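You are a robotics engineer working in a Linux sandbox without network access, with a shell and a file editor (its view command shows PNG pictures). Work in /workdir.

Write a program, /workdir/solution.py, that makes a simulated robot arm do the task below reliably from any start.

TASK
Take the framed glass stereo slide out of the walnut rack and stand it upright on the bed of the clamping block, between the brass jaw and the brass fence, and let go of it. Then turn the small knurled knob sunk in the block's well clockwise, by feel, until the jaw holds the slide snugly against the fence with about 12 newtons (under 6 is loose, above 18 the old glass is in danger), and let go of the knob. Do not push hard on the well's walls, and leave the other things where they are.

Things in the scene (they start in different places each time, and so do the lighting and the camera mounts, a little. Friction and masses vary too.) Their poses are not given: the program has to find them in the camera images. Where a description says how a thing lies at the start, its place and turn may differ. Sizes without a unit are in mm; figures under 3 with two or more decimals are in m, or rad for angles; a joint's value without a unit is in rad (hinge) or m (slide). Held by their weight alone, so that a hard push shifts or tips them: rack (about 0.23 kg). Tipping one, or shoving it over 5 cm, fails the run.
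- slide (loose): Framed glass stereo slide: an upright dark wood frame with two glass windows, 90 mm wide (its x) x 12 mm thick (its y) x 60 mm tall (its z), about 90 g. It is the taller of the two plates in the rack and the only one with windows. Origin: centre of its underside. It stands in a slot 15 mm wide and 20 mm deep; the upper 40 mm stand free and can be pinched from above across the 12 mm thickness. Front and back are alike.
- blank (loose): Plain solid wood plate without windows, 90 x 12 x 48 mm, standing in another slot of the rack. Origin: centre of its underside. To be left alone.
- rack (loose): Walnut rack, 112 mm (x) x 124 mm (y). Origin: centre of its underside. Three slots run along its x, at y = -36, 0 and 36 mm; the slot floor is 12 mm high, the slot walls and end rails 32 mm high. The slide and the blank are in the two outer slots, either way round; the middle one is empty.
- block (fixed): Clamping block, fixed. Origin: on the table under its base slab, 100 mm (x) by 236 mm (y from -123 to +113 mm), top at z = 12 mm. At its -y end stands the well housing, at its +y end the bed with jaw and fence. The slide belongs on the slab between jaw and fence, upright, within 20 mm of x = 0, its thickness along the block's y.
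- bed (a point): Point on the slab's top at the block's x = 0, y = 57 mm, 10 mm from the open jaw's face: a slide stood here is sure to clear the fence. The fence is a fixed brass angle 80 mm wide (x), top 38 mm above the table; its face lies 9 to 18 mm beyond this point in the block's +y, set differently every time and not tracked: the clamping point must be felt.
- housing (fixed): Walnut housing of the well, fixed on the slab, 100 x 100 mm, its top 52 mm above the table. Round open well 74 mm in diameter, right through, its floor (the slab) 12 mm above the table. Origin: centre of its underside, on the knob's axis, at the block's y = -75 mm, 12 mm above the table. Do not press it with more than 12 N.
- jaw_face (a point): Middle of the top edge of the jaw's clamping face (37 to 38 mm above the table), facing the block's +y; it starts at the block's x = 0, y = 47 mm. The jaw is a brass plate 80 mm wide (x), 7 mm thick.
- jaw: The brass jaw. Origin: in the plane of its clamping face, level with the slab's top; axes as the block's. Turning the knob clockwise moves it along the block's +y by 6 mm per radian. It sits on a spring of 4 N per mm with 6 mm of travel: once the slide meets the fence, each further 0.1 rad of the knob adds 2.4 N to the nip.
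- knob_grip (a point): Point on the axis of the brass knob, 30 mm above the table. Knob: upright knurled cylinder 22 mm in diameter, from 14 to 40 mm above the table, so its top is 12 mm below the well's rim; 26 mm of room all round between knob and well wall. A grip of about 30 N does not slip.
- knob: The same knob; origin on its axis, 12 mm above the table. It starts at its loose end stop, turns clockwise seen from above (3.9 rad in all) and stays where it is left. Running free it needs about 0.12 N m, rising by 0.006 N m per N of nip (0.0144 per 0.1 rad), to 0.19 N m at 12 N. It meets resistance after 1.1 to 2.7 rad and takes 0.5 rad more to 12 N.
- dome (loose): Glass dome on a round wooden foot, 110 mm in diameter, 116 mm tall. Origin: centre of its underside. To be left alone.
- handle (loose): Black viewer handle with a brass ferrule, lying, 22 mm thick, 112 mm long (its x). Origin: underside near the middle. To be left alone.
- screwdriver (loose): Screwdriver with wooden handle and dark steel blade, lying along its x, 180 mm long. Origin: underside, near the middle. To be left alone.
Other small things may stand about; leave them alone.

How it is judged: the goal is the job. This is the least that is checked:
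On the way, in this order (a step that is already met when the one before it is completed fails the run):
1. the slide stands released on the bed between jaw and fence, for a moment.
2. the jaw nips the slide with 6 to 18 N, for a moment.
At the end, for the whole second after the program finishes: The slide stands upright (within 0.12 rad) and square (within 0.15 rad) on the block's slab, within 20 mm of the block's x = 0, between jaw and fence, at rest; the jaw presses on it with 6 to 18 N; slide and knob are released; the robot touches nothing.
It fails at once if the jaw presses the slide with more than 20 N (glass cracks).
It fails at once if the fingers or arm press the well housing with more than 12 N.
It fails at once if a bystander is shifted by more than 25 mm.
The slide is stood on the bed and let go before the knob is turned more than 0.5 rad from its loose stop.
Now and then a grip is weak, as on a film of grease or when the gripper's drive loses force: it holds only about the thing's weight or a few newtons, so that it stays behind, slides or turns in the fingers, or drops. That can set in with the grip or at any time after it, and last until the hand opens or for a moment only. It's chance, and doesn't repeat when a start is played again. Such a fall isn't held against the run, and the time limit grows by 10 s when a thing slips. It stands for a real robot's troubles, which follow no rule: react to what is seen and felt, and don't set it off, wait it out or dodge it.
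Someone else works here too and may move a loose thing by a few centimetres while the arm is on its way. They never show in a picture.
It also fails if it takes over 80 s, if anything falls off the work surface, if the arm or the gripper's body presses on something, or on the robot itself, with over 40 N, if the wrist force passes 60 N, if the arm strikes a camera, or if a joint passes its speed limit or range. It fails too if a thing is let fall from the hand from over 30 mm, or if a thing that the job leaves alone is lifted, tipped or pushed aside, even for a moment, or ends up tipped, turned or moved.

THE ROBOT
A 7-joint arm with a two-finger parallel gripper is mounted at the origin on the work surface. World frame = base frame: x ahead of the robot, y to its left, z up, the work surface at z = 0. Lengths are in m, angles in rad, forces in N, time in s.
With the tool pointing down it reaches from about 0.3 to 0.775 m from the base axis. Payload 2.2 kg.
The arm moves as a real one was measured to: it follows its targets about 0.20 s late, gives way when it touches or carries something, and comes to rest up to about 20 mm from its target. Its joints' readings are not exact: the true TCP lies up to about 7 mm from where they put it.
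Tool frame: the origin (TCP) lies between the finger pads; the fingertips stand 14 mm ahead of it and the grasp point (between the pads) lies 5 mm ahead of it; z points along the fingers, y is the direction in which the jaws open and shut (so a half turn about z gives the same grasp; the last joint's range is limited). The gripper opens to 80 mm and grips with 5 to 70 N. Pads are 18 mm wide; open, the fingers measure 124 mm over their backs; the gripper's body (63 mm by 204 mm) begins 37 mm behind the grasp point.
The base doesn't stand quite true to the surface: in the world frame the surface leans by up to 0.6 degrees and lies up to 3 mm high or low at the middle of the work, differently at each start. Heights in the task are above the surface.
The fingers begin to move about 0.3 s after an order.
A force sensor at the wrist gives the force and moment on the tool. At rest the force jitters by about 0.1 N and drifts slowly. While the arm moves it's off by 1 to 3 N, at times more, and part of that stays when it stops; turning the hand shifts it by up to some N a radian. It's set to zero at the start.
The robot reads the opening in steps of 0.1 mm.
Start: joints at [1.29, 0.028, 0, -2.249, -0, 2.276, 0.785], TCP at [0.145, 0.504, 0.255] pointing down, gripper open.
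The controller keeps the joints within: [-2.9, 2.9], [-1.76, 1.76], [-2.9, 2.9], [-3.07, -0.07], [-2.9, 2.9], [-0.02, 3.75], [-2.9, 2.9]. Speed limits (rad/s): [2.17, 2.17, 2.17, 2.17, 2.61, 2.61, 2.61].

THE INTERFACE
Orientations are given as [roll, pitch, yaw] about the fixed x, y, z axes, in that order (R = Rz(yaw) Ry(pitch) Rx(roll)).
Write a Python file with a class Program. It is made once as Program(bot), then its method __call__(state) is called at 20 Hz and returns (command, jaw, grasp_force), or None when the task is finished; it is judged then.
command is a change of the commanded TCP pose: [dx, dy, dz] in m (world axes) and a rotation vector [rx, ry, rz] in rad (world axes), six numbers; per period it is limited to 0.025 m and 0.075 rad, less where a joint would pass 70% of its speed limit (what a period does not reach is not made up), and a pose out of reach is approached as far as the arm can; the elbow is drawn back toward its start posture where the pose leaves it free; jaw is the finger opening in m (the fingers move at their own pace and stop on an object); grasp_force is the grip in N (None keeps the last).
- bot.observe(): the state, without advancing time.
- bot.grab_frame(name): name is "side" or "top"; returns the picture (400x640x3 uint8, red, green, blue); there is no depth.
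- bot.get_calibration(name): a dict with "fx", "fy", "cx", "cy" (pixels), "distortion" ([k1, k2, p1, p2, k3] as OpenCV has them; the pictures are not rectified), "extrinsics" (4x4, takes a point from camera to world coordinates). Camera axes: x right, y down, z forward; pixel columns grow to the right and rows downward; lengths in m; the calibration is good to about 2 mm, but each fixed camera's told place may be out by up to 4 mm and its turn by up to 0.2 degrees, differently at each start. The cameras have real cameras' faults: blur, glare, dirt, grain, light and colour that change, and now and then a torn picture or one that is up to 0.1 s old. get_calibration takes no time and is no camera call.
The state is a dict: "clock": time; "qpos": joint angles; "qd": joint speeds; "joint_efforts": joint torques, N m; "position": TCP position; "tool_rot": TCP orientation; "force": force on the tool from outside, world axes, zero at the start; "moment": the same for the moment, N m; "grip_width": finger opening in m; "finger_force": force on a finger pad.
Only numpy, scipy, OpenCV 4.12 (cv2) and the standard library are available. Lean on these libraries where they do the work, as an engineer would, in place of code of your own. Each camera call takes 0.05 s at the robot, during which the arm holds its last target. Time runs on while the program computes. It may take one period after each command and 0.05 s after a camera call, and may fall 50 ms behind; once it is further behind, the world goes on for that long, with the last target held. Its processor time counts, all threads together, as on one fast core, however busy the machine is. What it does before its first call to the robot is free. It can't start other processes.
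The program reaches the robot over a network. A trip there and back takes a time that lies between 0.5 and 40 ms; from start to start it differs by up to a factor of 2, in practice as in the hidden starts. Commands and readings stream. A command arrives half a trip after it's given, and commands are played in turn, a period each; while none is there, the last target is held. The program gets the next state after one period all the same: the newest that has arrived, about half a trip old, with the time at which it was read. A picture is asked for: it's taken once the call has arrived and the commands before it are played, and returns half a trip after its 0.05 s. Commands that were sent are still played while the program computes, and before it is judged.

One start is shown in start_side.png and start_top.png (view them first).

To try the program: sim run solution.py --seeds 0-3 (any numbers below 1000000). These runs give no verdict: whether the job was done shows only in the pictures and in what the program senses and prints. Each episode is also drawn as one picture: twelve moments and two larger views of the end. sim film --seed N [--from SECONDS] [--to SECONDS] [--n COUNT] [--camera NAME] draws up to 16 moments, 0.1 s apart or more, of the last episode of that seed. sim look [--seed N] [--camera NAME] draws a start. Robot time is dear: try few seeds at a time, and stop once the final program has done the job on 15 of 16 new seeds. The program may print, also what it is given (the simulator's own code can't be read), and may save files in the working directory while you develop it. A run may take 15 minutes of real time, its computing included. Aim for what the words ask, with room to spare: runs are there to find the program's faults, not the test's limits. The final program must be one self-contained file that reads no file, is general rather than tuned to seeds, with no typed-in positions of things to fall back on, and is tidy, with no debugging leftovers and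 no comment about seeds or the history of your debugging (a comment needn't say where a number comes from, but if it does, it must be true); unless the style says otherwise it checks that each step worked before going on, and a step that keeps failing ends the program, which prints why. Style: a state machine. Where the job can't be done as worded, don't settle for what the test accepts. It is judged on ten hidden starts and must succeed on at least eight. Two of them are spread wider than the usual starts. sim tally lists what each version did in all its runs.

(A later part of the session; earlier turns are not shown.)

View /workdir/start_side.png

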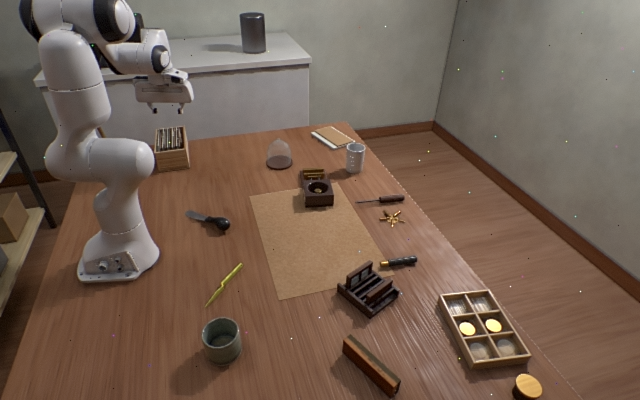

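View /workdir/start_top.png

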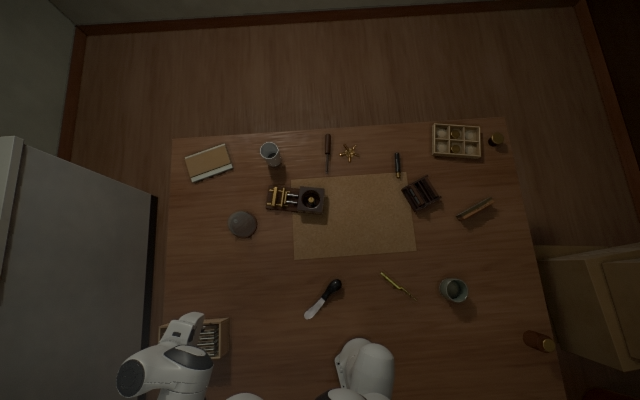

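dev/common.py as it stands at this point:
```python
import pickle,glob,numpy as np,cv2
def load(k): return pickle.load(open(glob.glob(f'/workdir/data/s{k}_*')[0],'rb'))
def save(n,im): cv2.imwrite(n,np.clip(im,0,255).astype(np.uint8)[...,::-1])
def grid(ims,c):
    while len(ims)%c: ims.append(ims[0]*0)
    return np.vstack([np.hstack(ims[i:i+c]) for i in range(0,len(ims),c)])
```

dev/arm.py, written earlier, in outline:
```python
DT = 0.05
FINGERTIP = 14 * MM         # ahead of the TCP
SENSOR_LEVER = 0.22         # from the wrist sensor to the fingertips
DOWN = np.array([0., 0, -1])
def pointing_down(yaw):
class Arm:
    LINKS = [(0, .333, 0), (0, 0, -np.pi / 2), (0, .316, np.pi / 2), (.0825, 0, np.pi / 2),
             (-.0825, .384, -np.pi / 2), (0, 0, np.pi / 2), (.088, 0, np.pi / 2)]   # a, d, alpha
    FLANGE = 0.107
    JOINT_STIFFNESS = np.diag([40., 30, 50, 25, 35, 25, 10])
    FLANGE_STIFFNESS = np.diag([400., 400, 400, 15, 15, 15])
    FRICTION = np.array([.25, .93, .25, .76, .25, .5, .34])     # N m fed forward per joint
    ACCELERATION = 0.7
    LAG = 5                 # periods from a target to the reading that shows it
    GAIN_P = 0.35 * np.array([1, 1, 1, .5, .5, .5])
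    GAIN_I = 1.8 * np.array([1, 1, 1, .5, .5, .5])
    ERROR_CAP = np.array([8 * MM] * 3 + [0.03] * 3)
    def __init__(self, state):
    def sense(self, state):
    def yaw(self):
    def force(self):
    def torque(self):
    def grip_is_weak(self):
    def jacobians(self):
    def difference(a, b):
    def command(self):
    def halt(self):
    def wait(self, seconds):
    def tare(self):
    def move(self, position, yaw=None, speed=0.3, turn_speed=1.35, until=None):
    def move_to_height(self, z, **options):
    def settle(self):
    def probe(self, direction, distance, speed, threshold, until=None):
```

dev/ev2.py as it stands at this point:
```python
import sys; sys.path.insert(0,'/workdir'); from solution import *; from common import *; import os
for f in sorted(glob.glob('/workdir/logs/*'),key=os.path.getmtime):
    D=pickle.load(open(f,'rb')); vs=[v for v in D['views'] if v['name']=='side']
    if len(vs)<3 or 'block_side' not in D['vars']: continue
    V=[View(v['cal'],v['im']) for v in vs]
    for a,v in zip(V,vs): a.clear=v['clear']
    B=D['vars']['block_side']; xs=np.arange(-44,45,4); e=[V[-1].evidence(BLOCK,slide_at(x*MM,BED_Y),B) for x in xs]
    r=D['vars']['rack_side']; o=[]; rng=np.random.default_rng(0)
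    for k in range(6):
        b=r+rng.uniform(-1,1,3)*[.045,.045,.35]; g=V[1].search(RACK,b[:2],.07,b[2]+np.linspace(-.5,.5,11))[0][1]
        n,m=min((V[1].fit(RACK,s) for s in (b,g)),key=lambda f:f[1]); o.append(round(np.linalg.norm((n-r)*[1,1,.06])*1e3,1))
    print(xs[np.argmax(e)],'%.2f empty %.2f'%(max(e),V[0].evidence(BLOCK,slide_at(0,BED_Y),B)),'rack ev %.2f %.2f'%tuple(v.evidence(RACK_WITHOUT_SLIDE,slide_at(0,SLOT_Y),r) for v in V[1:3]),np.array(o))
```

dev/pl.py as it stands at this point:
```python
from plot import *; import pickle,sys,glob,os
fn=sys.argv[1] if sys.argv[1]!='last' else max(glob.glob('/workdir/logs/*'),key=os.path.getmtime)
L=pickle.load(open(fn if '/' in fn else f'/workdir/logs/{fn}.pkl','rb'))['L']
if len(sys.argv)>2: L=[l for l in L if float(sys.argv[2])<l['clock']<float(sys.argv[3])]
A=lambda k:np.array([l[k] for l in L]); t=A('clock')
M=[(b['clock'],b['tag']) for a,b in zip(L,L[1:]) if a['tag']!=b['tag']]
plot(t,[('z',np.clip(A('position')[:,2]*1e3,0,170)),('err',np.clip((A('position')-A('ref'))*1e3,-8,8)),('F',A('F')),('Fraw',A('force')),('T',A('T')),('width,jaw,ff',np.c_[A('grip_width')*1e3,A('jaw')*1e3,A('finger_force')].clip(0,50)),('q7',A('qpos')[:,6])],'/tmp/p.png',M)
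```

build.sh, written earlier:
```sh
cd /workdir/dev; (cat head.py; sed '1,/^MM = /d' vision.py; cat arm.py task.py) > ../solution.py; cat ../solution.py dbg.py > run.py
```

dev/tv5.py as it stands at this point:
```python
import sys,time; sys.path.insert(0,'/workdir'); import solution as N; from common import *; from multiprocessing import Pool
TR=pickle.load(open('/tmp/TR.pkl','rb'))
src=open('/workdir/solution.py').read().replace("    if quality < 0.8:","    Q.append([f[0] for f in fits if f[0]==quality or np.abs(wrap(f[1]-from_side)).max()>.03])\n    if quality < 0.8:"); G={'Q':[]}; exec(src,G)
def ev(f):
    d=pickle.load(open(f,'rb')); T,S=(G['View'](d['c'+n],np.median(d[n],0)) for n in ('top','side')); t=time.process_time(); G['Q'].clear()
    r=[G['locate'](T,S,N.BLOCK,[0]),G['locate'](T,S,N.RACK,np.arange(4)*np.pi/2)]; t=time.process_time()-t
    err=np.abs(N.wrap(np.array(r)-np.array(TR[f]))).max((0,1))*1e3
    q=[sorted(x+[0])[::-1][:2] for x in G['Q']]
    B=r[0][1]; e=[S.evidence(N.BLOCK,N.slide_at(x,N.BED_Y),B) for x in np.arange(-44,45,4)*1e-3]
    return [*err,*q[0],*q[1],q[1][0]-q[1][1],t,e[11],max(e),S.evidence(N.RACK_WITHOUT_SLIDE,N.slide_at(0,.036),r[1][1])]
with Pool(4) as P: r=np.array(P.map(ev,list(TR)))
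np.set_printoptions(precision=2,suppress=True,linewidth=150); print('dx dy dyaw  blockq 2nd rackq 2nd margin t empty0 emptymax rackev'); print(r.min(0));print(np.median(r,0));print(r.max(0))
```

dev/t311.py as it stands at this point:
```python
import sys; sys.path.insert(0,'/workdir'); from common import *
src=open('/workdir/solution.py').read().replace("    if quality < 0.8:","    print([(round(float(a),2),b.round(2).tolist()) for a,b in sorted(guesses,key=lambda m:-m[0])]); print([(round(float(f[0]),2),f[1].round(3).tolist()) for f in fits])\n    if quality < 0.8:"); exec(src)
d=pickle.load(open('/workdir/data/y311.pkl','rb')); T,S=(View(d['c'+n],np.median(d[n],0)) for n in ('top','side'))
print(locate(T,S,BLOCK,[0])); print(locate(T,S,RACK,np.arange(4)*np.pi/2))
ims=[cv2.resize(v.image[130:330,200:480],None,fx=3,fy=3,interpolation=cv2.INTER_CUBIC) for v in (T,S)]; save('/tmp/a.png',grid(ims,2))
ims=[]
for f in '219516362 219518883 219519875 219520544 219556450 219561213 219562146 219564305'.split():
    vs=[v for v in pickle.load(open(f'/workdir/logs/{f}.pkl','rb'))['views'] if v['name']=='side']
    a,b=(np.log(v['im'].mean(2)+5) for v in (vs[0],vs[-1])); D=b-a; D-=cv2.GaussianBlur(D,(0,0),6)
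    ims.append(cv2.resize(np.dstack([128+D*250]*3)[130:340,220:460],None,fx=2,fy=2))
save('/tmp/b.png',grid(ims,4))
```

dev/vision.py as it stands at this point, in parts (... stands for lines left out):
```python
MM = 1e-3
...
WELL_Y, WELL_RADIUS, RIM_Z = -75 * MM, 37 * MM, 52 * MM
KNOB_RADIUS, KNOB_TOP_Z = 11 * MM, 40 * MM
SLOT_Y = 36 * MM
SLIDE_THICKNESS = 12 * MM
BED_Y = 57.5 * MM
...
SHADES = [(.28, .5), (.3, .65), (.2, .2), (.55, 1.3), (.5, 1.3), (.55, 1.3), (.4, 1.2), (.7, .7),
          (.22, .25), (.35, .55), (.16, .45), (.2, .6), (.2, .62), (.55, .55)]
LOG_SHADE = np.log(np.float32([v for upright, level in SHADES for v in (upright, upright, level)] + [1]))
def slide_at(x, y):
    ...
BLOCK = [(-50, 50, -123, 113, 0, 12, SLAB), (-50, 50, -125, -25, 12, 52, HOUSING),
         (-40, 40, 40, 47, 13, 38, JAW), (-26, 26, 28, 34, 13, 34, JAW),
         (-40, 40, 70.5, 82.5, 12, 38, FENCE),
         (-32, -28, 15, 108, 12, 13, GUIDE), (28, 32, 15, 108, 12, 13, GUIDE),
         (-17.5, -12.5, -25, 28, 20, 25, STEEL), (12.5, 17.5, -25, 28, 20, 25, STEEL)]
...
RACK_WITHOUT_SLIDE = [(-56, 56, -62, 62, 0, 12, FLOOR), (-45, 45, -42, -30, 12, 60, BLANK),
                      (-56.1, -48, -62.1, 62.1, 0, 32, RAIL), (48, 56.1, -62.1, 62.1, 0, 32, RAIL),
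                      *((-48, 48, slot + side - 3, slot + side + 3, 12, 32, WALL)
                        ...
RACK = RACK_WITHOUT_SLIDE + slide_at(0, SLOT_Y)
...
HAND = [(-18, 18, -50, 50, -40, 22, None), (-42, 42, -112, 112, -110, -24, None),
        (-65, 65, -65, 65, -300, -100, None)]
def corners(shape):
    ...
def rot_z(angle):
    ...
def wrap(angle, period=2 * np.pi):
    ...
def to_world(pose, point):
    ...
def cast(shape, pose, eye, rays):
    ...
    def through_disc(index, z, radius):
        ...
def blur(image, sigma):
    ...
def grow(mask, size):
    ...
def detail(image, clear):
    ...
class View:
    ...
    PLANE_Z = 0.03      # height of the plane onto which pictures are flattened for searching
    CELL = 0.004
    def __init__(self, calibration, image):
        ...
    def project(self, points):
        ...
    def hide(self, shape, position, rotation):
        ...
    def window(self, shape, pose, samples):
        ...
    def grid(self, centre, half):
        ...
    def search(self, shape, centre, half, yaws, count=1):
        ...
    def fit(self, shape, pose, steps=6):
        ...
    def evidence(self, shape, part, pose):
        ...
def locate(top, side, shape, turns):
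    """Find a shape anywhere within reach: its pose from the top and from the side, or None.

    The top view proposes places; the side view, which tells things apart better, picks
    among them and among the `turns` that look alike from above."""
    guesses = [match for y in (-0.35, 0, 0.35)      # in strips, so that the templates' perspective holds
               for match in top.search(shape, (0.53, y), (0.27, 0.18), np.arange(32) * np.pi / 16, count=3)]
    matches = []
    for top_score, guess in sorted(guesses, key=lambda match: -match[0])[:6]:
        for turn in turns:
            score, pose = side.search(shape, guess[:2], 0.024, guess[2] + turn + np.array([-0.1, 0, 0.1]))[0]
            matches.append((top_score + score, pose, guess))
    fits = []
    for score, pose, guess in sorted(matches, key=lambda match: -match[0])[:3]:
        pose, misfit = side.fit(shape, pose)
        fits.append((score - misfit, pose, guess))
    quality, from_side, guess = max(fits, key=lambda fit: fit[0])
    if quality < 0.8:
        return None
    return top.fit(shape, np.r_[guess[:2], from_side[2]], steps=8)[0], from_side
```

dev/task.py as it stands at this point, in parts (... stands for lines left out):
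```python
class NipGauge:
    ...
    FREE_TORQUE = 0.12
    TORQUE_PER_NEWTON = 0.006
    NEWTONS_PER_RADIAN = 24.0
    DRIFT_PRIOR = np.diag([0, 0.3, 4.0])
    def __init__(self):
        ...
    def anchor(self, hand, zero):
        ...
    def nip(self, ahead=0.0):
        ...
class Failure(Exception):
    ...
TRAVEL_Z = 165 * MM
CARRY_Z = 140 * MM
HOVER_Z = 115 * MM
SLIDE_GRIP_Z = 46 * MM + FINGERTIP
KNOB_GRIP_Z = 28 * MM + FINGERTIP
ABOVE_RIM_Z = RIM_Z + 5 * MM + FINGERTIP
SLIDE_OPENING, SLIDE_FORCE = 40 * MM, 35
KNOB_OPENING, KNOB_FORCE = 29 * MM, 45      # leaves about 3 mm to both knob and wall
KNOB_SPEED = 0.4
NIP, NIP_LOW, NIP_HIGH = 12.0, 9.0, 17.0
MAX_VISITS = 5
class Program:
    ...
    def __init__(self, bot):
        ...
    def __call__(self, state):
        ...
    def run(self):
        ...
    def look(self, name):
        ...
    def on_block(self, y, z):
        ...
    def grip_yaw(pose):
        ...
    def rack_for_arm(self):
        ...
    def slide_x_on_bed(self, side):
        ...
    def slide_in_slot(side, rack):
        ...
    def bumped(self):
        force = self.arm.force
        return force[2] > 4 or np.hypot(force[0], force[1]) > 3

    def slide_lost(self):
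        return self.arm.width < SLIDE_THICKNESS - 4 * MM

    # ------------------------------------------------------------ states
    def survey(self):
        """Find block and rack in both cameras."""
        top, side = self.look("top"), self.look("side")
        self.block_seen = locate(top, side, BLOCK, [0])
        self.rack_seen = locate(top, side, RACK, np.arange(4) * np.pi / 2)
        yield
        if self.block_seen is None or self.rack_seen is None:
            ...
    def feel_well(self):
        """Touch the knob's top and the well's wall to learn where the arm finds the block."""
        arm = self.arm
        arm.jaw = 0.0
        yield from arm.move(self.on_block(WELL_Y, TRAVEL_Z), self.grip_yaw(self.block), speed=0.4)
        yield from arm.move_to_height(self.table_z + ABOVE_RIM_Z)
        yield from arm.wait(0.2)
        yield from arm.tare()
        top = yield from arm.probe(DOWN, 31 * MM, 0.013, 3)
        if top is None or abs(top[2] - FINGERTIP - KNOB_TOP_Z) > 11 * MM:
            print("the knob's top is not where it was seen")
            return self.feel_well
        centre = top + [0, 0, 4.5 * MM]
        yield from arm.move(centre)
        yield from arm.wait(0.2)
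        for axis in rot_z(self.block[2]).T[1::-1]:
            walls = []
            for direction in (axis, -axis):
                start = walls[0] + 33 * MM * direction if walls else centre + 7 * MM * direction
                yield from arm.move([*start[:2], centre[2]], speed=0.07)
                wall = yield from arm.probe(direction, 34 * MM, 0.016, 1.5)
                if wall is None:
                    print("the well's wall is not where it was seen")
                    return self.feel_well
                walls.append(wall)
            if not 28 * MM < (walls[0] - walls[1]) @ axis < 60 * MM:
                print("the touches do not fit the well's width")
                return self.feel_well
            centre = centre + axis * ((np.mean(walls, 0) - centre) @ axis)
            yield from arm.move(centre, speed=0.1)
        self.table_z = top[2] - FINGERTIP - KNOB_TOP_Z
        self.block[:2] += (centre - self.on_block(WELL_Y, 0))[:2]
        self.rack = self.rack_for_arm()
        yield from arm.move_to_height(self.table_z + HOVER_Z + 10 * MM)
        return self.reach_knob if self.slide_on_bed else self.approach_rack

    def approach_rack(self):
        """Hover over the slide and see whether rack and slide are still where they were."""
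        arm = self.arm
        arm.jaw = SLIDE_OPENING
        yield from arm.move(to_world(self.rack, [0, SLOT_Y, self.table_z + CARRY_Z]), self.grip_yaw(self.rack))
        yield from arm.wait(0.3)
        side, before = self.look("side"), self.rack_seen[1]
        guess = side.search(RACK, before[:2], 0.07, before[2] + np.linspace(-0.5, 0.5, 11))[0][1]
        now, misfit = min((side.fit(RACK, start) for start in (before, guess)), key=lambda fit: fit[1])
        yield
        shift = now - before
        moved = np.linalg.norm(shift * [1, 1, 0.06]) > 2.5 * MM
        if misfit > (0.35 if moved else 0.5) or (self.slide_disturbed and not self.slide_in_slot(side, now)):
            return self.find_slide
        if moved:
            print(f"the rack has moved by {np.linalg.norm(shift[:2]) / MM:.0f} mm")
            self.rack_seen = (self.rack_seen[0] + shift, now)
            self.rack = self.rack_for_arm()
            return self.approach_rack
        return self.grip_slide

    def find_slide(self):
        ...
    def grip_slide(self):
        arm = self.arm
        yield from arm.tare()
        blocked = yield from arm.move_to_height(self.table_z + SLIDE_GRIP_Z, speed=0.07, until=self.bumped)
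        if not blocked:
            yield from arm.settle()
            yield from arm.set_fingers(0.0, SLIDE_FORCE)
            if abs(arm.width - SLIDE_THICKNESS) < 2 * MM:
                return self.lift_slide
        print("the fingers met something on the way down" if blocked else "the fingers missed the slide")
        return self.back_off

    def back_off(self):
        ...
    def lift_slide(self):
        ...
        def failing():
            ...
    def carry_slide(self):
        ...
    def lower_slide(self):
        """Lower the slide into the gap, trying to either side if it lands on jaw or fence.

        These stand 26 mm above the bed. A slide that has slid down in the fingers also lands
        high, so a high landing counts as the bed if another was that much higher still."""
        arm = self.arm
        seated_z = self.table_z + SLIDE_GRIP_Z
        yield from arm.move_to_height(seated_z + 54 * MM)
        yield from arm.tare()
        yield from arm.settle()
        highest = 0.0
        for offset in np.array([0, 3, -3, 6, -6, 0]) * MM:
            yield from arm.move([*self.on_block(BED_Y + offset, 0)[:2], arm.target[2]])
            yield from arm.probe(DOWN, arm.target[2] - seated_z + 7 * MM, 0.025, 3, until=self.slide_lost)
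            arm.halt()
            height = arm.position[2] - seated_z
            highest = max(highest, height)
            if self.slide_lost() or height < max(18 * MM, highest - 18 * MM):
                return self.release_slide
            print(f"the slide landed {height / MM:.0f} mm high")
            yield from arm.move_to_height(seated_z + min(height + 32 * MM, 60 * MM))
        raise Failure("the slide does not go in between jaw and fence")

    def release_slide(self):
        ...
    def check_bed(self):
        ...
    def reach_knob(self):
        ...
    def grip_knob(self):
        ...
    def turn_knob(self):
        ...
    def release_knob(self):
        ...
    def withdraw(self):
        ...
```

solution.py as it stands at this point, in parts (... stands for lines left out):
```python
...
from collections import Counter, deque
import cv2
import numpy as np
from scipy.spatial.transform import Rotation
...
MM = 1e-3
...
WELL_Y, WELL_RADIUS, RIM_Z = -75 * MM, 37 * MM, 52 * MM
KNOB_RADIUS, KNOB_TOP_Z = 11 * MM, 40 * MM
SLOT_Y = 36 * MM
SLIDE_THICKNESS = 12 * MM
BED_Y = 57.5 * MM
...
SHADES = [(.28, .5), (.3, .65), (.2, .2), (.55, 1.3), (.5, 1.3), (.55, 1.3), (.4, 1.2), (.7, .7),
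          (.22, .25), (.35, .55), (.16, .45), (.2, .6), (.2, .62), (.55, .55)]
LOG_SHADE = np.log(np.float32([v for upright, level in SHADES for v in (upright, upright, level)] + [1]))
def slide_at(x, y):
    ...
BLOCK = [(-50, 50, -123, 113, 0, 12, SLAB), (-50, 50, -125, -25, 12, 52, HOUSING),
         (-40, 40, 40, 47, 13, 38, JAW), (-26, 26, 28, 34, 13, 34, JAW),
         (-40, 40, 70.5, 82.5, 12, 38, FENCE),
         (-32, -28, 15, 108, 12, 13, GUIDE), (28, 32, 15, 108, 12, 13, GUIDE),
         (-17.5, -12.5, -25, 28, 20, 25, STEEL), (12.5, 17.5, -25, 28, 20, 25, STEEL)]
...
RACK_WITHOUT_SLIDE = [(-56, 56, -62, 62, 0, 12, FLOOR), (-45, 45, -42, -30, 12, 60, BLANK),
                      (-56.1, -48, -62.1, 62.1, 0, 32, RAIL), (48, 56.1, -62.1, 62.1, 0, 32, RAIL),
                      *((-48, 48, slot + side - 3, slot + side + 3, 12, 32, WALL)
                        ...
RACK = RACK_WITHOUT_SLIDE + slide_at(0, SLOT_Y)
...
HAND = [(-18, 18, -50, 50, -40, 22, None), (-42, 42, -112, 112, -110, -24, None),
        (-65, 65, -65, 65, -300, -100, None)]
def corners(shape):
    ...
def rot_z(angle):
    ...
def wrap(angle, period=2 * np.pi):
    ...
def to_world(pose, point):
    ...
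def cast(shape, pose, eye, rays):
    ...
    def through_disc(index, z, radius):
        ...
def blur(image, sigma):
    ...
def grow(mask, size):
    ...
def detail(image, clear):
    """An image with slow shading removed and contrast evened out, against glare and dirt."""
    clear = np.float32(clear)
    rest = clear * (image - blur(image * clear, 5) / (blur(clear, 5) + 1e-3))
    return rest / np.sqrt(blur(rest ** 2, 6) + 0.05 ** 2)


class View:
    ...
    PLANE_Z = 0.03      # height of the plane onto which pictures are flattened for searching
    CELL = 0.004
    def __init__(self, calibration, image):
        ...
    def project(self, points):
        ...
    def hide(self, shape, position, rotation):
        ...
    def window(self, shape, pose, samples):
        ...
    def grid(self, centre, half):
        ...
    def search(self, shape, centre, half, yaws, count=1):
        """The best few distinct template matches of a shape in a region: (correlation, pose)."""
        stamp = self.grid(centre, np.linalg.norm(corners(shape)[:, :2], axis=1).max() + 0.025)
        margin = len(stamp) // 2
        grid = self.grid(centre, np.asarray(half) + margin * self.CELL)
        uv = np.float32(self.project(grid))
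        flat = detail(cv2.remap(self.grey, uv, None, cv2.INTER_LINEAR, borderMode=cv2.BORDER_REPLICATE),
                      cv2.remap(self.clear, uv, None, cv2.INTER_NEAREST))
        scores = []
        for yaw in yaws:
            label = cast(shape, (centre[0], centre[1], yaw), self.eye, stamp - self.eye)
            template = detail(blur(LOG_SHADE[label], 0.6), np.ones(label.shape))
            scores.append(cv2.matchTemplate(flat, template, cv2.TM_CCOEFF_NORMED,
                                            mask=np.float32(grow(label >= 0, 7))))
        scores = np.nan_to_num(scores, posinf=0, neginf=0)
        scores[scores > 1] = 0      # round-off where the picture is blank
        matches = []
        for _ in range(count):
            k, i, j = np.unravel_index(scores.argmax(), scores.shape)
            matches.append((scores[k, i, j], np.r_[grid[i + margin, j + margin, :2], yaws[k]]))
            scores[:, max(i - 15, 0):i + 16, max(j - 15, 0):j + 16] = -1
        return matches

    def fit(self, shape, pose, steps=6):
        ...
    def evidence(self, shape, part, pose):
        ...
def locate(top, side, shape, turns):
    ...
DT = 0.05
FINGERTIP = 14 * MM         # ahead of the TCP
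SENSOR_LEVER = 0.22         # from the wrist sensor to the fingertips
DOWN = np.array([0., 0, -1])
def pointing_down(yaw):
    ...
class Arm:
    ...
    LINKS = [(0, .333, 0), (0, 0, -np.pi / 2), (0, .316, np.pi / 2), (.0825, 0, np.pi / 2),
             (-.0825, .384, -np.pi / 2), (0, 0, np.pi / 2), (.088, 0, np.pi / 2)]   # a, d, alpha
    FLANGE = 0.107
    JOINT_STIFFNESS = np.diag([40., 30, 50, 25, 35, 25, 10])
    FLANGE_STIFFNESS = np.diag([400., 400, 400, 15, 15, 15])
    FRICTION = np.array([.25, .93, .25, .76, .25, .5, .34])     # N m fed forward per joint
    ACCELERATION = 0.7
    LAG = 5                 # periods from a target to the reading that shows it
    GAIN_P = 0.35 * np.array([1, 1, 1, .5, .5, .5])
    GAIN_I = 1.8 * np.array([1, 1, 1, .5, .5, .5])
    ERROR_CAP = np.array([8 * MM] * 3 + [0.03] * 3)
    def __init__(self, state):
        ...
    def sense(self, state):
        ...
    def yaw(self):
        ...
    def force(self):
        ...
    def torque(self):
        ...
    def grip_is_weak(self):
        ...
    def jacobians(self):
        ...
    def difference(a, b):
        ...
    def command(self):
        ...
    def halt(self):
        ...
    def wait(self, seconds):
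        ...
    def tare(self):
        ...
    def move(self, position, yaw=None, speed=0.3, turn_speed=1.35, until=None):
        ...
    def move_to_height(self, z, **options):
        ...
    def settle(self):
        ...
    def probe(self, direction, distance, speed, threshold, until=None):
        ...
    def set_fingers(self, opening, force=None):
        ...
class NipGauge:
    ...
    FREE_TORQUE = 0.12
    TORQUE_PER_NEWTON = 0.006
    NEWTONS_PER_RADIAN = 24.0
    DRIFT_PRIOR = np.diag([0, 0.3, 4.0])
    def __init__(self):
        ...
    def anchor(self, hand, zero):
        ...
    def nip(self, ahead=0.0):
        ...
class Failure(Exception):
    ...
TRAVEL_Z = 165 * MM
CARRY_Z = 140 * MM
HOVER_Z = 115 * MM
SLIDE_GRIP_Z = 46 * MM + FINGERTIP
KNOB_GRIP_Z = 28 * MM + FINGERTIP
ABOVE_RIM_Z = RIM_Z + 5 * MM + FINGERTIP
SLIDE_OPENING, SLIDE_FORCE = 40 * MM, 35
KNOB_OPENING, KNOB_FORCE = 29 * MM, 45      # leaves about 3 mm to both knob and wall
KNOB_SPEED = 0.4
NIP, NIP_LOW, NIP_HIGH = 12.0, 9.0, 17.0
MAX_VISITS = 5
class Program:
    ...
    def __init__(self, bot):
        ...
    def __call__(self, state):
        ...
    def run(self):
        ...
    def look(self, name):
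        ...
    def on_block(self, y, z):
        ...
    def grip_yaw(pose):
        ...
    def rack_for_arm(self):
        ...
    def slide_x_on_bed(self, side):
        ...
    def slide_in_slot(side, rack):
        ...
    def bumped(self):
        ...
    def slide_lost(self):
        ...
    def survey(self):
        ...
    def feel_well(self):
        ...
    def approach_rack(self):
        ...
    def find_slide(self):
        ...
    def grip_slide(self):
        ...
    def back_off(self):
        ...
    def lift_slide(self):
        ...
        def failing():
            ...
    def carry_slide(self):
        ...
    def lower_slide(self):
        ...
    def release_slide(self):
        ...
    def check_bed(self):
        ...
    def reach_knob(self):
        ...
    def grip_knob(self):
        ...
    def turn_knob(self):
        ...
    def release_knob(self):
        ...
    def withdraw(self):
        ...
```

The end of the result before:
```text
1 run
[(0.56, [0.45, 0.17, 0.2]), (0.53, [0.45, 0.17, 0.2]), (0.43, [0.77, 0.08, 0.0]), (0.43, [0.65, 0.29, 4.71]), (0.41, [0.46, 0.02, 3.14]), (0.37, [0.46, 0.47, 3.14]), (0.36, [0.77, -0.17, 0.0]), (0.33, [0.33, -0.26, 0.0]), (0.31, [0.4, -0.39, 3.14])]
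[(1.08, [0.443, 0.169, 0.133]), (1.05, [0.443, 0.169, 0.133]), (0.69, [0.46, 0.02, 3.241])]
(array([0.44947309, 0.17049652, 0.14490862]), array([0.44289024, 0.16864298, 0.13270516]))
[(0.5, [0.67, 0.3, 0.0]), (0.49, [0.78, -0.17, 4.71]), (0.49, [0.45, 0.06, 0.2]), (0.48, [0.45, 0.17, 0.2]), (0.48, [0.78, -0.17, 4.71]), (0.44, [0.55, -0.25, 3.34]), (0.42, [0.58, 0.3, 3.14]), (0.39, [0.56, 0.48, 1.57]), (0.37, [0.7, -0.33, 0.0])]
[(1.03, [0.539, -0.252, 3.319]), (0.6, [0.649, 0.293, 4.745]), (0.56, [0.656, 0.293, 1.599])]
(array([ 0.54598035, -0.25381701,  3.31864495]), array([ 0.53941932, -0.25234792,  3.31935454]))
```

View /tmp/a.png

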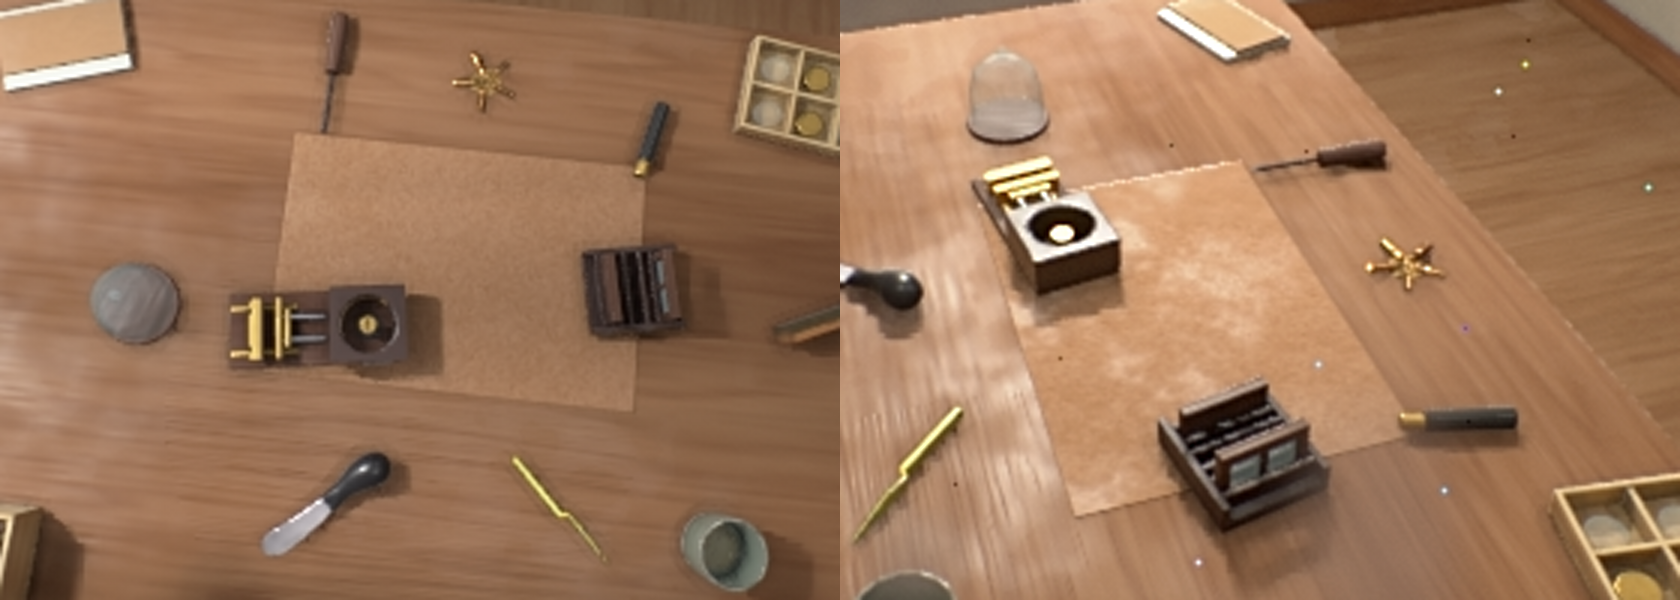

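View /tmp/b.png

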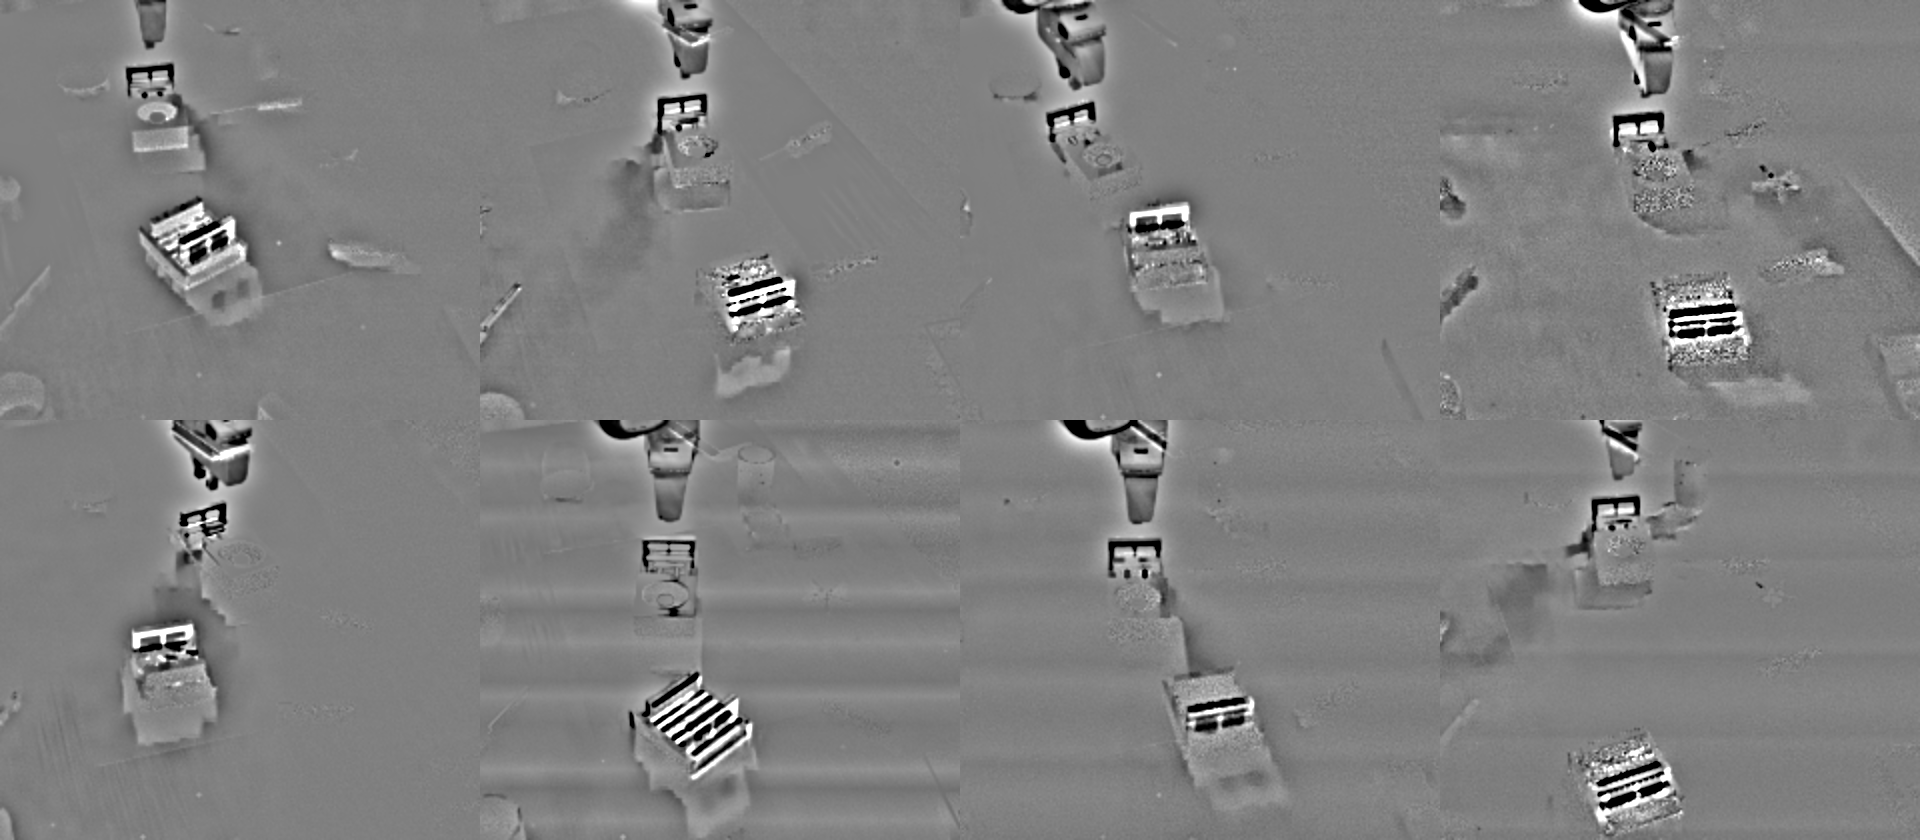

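```bash
cd /workdir/dev; cat > tv6.py <<'E'
import sys; sys.path.insert(0,'/workdir'); from common import *; from multiprocessing import Pool
TR=pickle.load(open('/tmp/TR.pkl','rb')); TR['/workdir/data/y311.pkl']=(([.4495,.1705,.145],[.4429,.1686,.133]),([.546,-.2538,3.319],[.5394,-.2523,3.319]))
pickle.dump(TR,open('/tmp/TR.pkl','wb'))
src=open('/workdir/solution.py').read().replace("clear, 5)","clear, P[0])").replace("blur(rest ** 2, 6) + 0.05 ** 2","blur(rest ** 2, P[1]) + P[2] ** 2").replace("LOG_SHADE[label], 0.6), np.ones","LOG_SHADE[label], P[3]), np.ones").replace("label >= 0, 7","label >= 0, P[4]")
P=[0]*5; exec(src)
def ev(a):
    f,par=a; P[:]=par; d=pickle.load(open(f,'rb')); T=View(d['ctop'],np.median(d['top'],0)); o=[]
    for sh,(pt,ps) in zip((BLOCK,RACK),TR[f]):
        c=sorted([m for y in (-.35,0,.35) for m in T.search(sh,(.53,y),(.27,.18),np.arange(32)*np.pi/16,4)],key=lambda m:-m[0]); ok=[np.linalg.norm(p[:2]-pt[:2])<.02 for s,p in c]
        o+=[(ok+[True]).index(True),max([s for (s,p),k in zip(c,ok) if k]+[0])-max(s for (s,p),k in zip(c,ok) if not k)]
    return o
with Pool(4) as W:
    for par in ([5,6,.05,.6,7],[5,6,.05,1.2,7],[8,10,.05,.8,7],[8,10,.05,1.2,11],[8,10,.15,.8,11],[12,14,.05,.8,11]):
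        r=np.array(W.map(ev,[(f,par) for f in TR])); print(par,'worst rank',r[:,::2].max(0),'min margin',r[:,1::2].min(0).round(2),'p10',np.percentile(r[:,1::2],10,0).round(2))
E
OMP_NUM_THREADS=1 python3 tv6.py
```

```text
[5, 6, 0.05, 0.6, 7] worst rank [0. 5.] min margin [ 0.05 -0.11] p10 [ 0.13 -0.  ]
[5, 6, 0.05, 1.2, 7] worst rank [0. 8.] min margin [ 0.06 -0.16] p10 [ 0.15 -0.05]
[8, 10, 0.05, 0.8, 7] worst rank [0. 4.] min margin [ 0.09 -0.08] p10 [0.14 0.01]
[8, 10, 0.05, 1.2, 11] worst rank [0. 3.] min margin [ 0.07 -0.1 ] p10 [ 0.12 -0.01]
[8, 10, 0.15, 0.8, 11] worst rank [0. 1.] min margin [ 0.03 -0.04] p10 [0.1  0.03]
[12, 14, 0.05, 0.8, 11] worst rank [0. 1.] min margin [ 0.09 -0.07] p10 [0.11 0.01]
```

```bash
cd /workdir/dev; python3 - <<'E'
s=open('vision.py').read()
s=s.replace("clear, 5)","clear, 9)").replace("blur(rest ** 2, 6) + 0.05 ** 2","blur(rest ** 2, 11) + 0.12 ** 2").replace("LOG_SHADE[label], 0.6), np.ones","LOG_SHADE[label], 0.7), np.ones").replace("label >= 0, 7","label >= 0, 11")
s=s.replace("count=3)]","count=4)]").replace("-match[0])[:6]","-match[0])[:8]")
open('vision.py','w').write(s)
s=open('task.py').read()
s=s.replace("""        arm = self.arm
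        yield from arm.tare()
        blocked =""","""        arm = self.arm
        yield from arm.tare()
        aim = arm.target.copy()
        blocked =""")
s=s.replace("""            yield from arm.settle()
            yield from arm.set_fingers(0.0, SLIDE_FORCE)
            if abs(arm.width - SLIDE_THICKNESS) < 2 * MM:
""","""            yield from arm.settle()
            yield from self.centre_on_slide()
            yield from arm.set_fingers(0.0, SLIDE_FORCE)
            if abs(arm.width - SLIDE_THICKNESS) < 2 * MM:
                if not self.slide_on_bed:
                    self.rack[:2] += (arm.target - aim)[:2]
""")
s=s.replace("""    # ------------------------------------------------------------ states
""","""    def centre_on_slide(self):
        \"\"\"Close the fingers slowly and give way to the one that touches first, so that the hand
        goes to the slide and the light rack stays where it is.\"\"\"
        arm = self.arm
        axis = arm.rotation.apply([0, 1, 0]) * [1, 1, 0]
        arm.jaw = 30 * MM
        for _ in range(round(4 / DT)):
            push = arm.force @ axis
            if abs(push) > 0.45:
                arm.target = arm.target + np.sign(push) * 0.4 * MM * axis
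            elif arm.jaw > SLIDE_THICKNESS - 3 * MM:
                arm.jaw -= 0.7 * MM
            else:
                return
            yield

    # ------------------------------------------------------------ states
""")
s=s.replace("""        moved = np.linalg.norm(shift * [1, 1, 0.06]) > 2.5 * MM
""","""        # A small shift after a grip is the fingers' own doing, toward where the hand already goes.
        moved = np.linalg.norm(shift * [1, 1, 0.06]) > (6 if self.slide_disturbed else 2.5) * MM
""")
s=s.replace("""            self.rack_seen = (self.rack_seen[0] + shift, now)
            self.rack = self.rack_for_arm()
""","""            self.rack_seen, self.rack = (self.rack_seen[0] + shift, now), self.rack + shift
""")
open('task.py','w').write(s)
E
sh build.sh; OMP_NUM_THREADS=1 python3 tv5.py; OMP_NUM_THREADS=1 python3 ev2.py | cut -d'[' -f2 | tr '\n' ' '
cat > fa.py <<'E'
_Q=Program
class Program(_Q):
    def grip_slide(s):
        a=s.arm.target.copy(); r=yield from super().grip_slide(); print('hand gave way',(rot_z(s.rack[2]).T@(s.arm.position-a)*1e3).round(1)); return r
    def carry_slide(s):
        yield from s.arm.wait(.3)
E
cat run.py fa.py > ra.py; cd ..; sim run dev/ra.py --seeds 11,116,302 | grep -e seed -e gave -e logs -e feels -e moved; sim tally | tail -1; cd dev; python3 pl.py last 18 26
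```

View /tmp/p.png

```text
dx dy dyaw  blockq 2nd rackq 2nd margin t empty0 emptymax rackev
[ 0.    0.    0.    1.19  0.32  1.2   0.54  0.2   1.74 -0.76 -0.75  0.21]
[ 0.14  0.27  0.93  1.36  0.83  1.4   0.91  0.56  1.88 -0.62 -0.56  0.45]
[ 2.77 15.23  6.12  1.52  0.99  1.55  1.22  0.68  2.67 -0.39 -0.29  0.78]
 0.9  1.2  1.2 52.   0.5  1.6] 0.7 0.7 0.6 0.8 0.7 0.6] 0.6 0.6 0.7 0.6 0.7 0.7] 0.3 0.3 0.3 0.3 0.3 0.3] 0.5 0.5 0.4 0.4 0.6 0.4] 0.9 0.8 0.7 1.1 1.  0.7] 0.9 1.1 1.2 1.  1.1 1.3] 0.4 0.4 0.4 0.3 0.4 0.2] 2.3 0.5 0.8 0.7 3.6 1.1] 0.7 0.6 0.6 0.6 0.7 0.5]  0.5 24.3  0.3  0.5  0.5 25.9] 0.7 0.7 0.9 0.7 0.7 0.8] 1.4 2.  1.7 1.5 1.4 1.6] seed 11: ran (34.46 s, 2.01 s of it while the program computed)
    hand gave way [  0.1   0.4 -80.1]
    the grip feels weak
    hand gave way [  0.2   0.3 -80.1]
    /workdir/logs/221158114.pkl
seed 116: ran (27.11 s, 1.89 s of it while the program computed)
    hand gave way [ -0.    1.  -80.1]
    /workdir/logs/221152213.pkl
seed 302: ran (27.35 s, 2.39 s of it while the program computed)
    hand gave way [ -0.2  -1.4 -80.5]
    /workdir/logs/221149326.pkl
seed 11 drawn, picture: /workdir/pics/film_92_11.png
seed 116 drawn, picture: /workdir/pics/film_92_116.png
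seed 302 drawn, picture: /workdir/pics/film_92_302.png
The program as it stands hasn't run.
```

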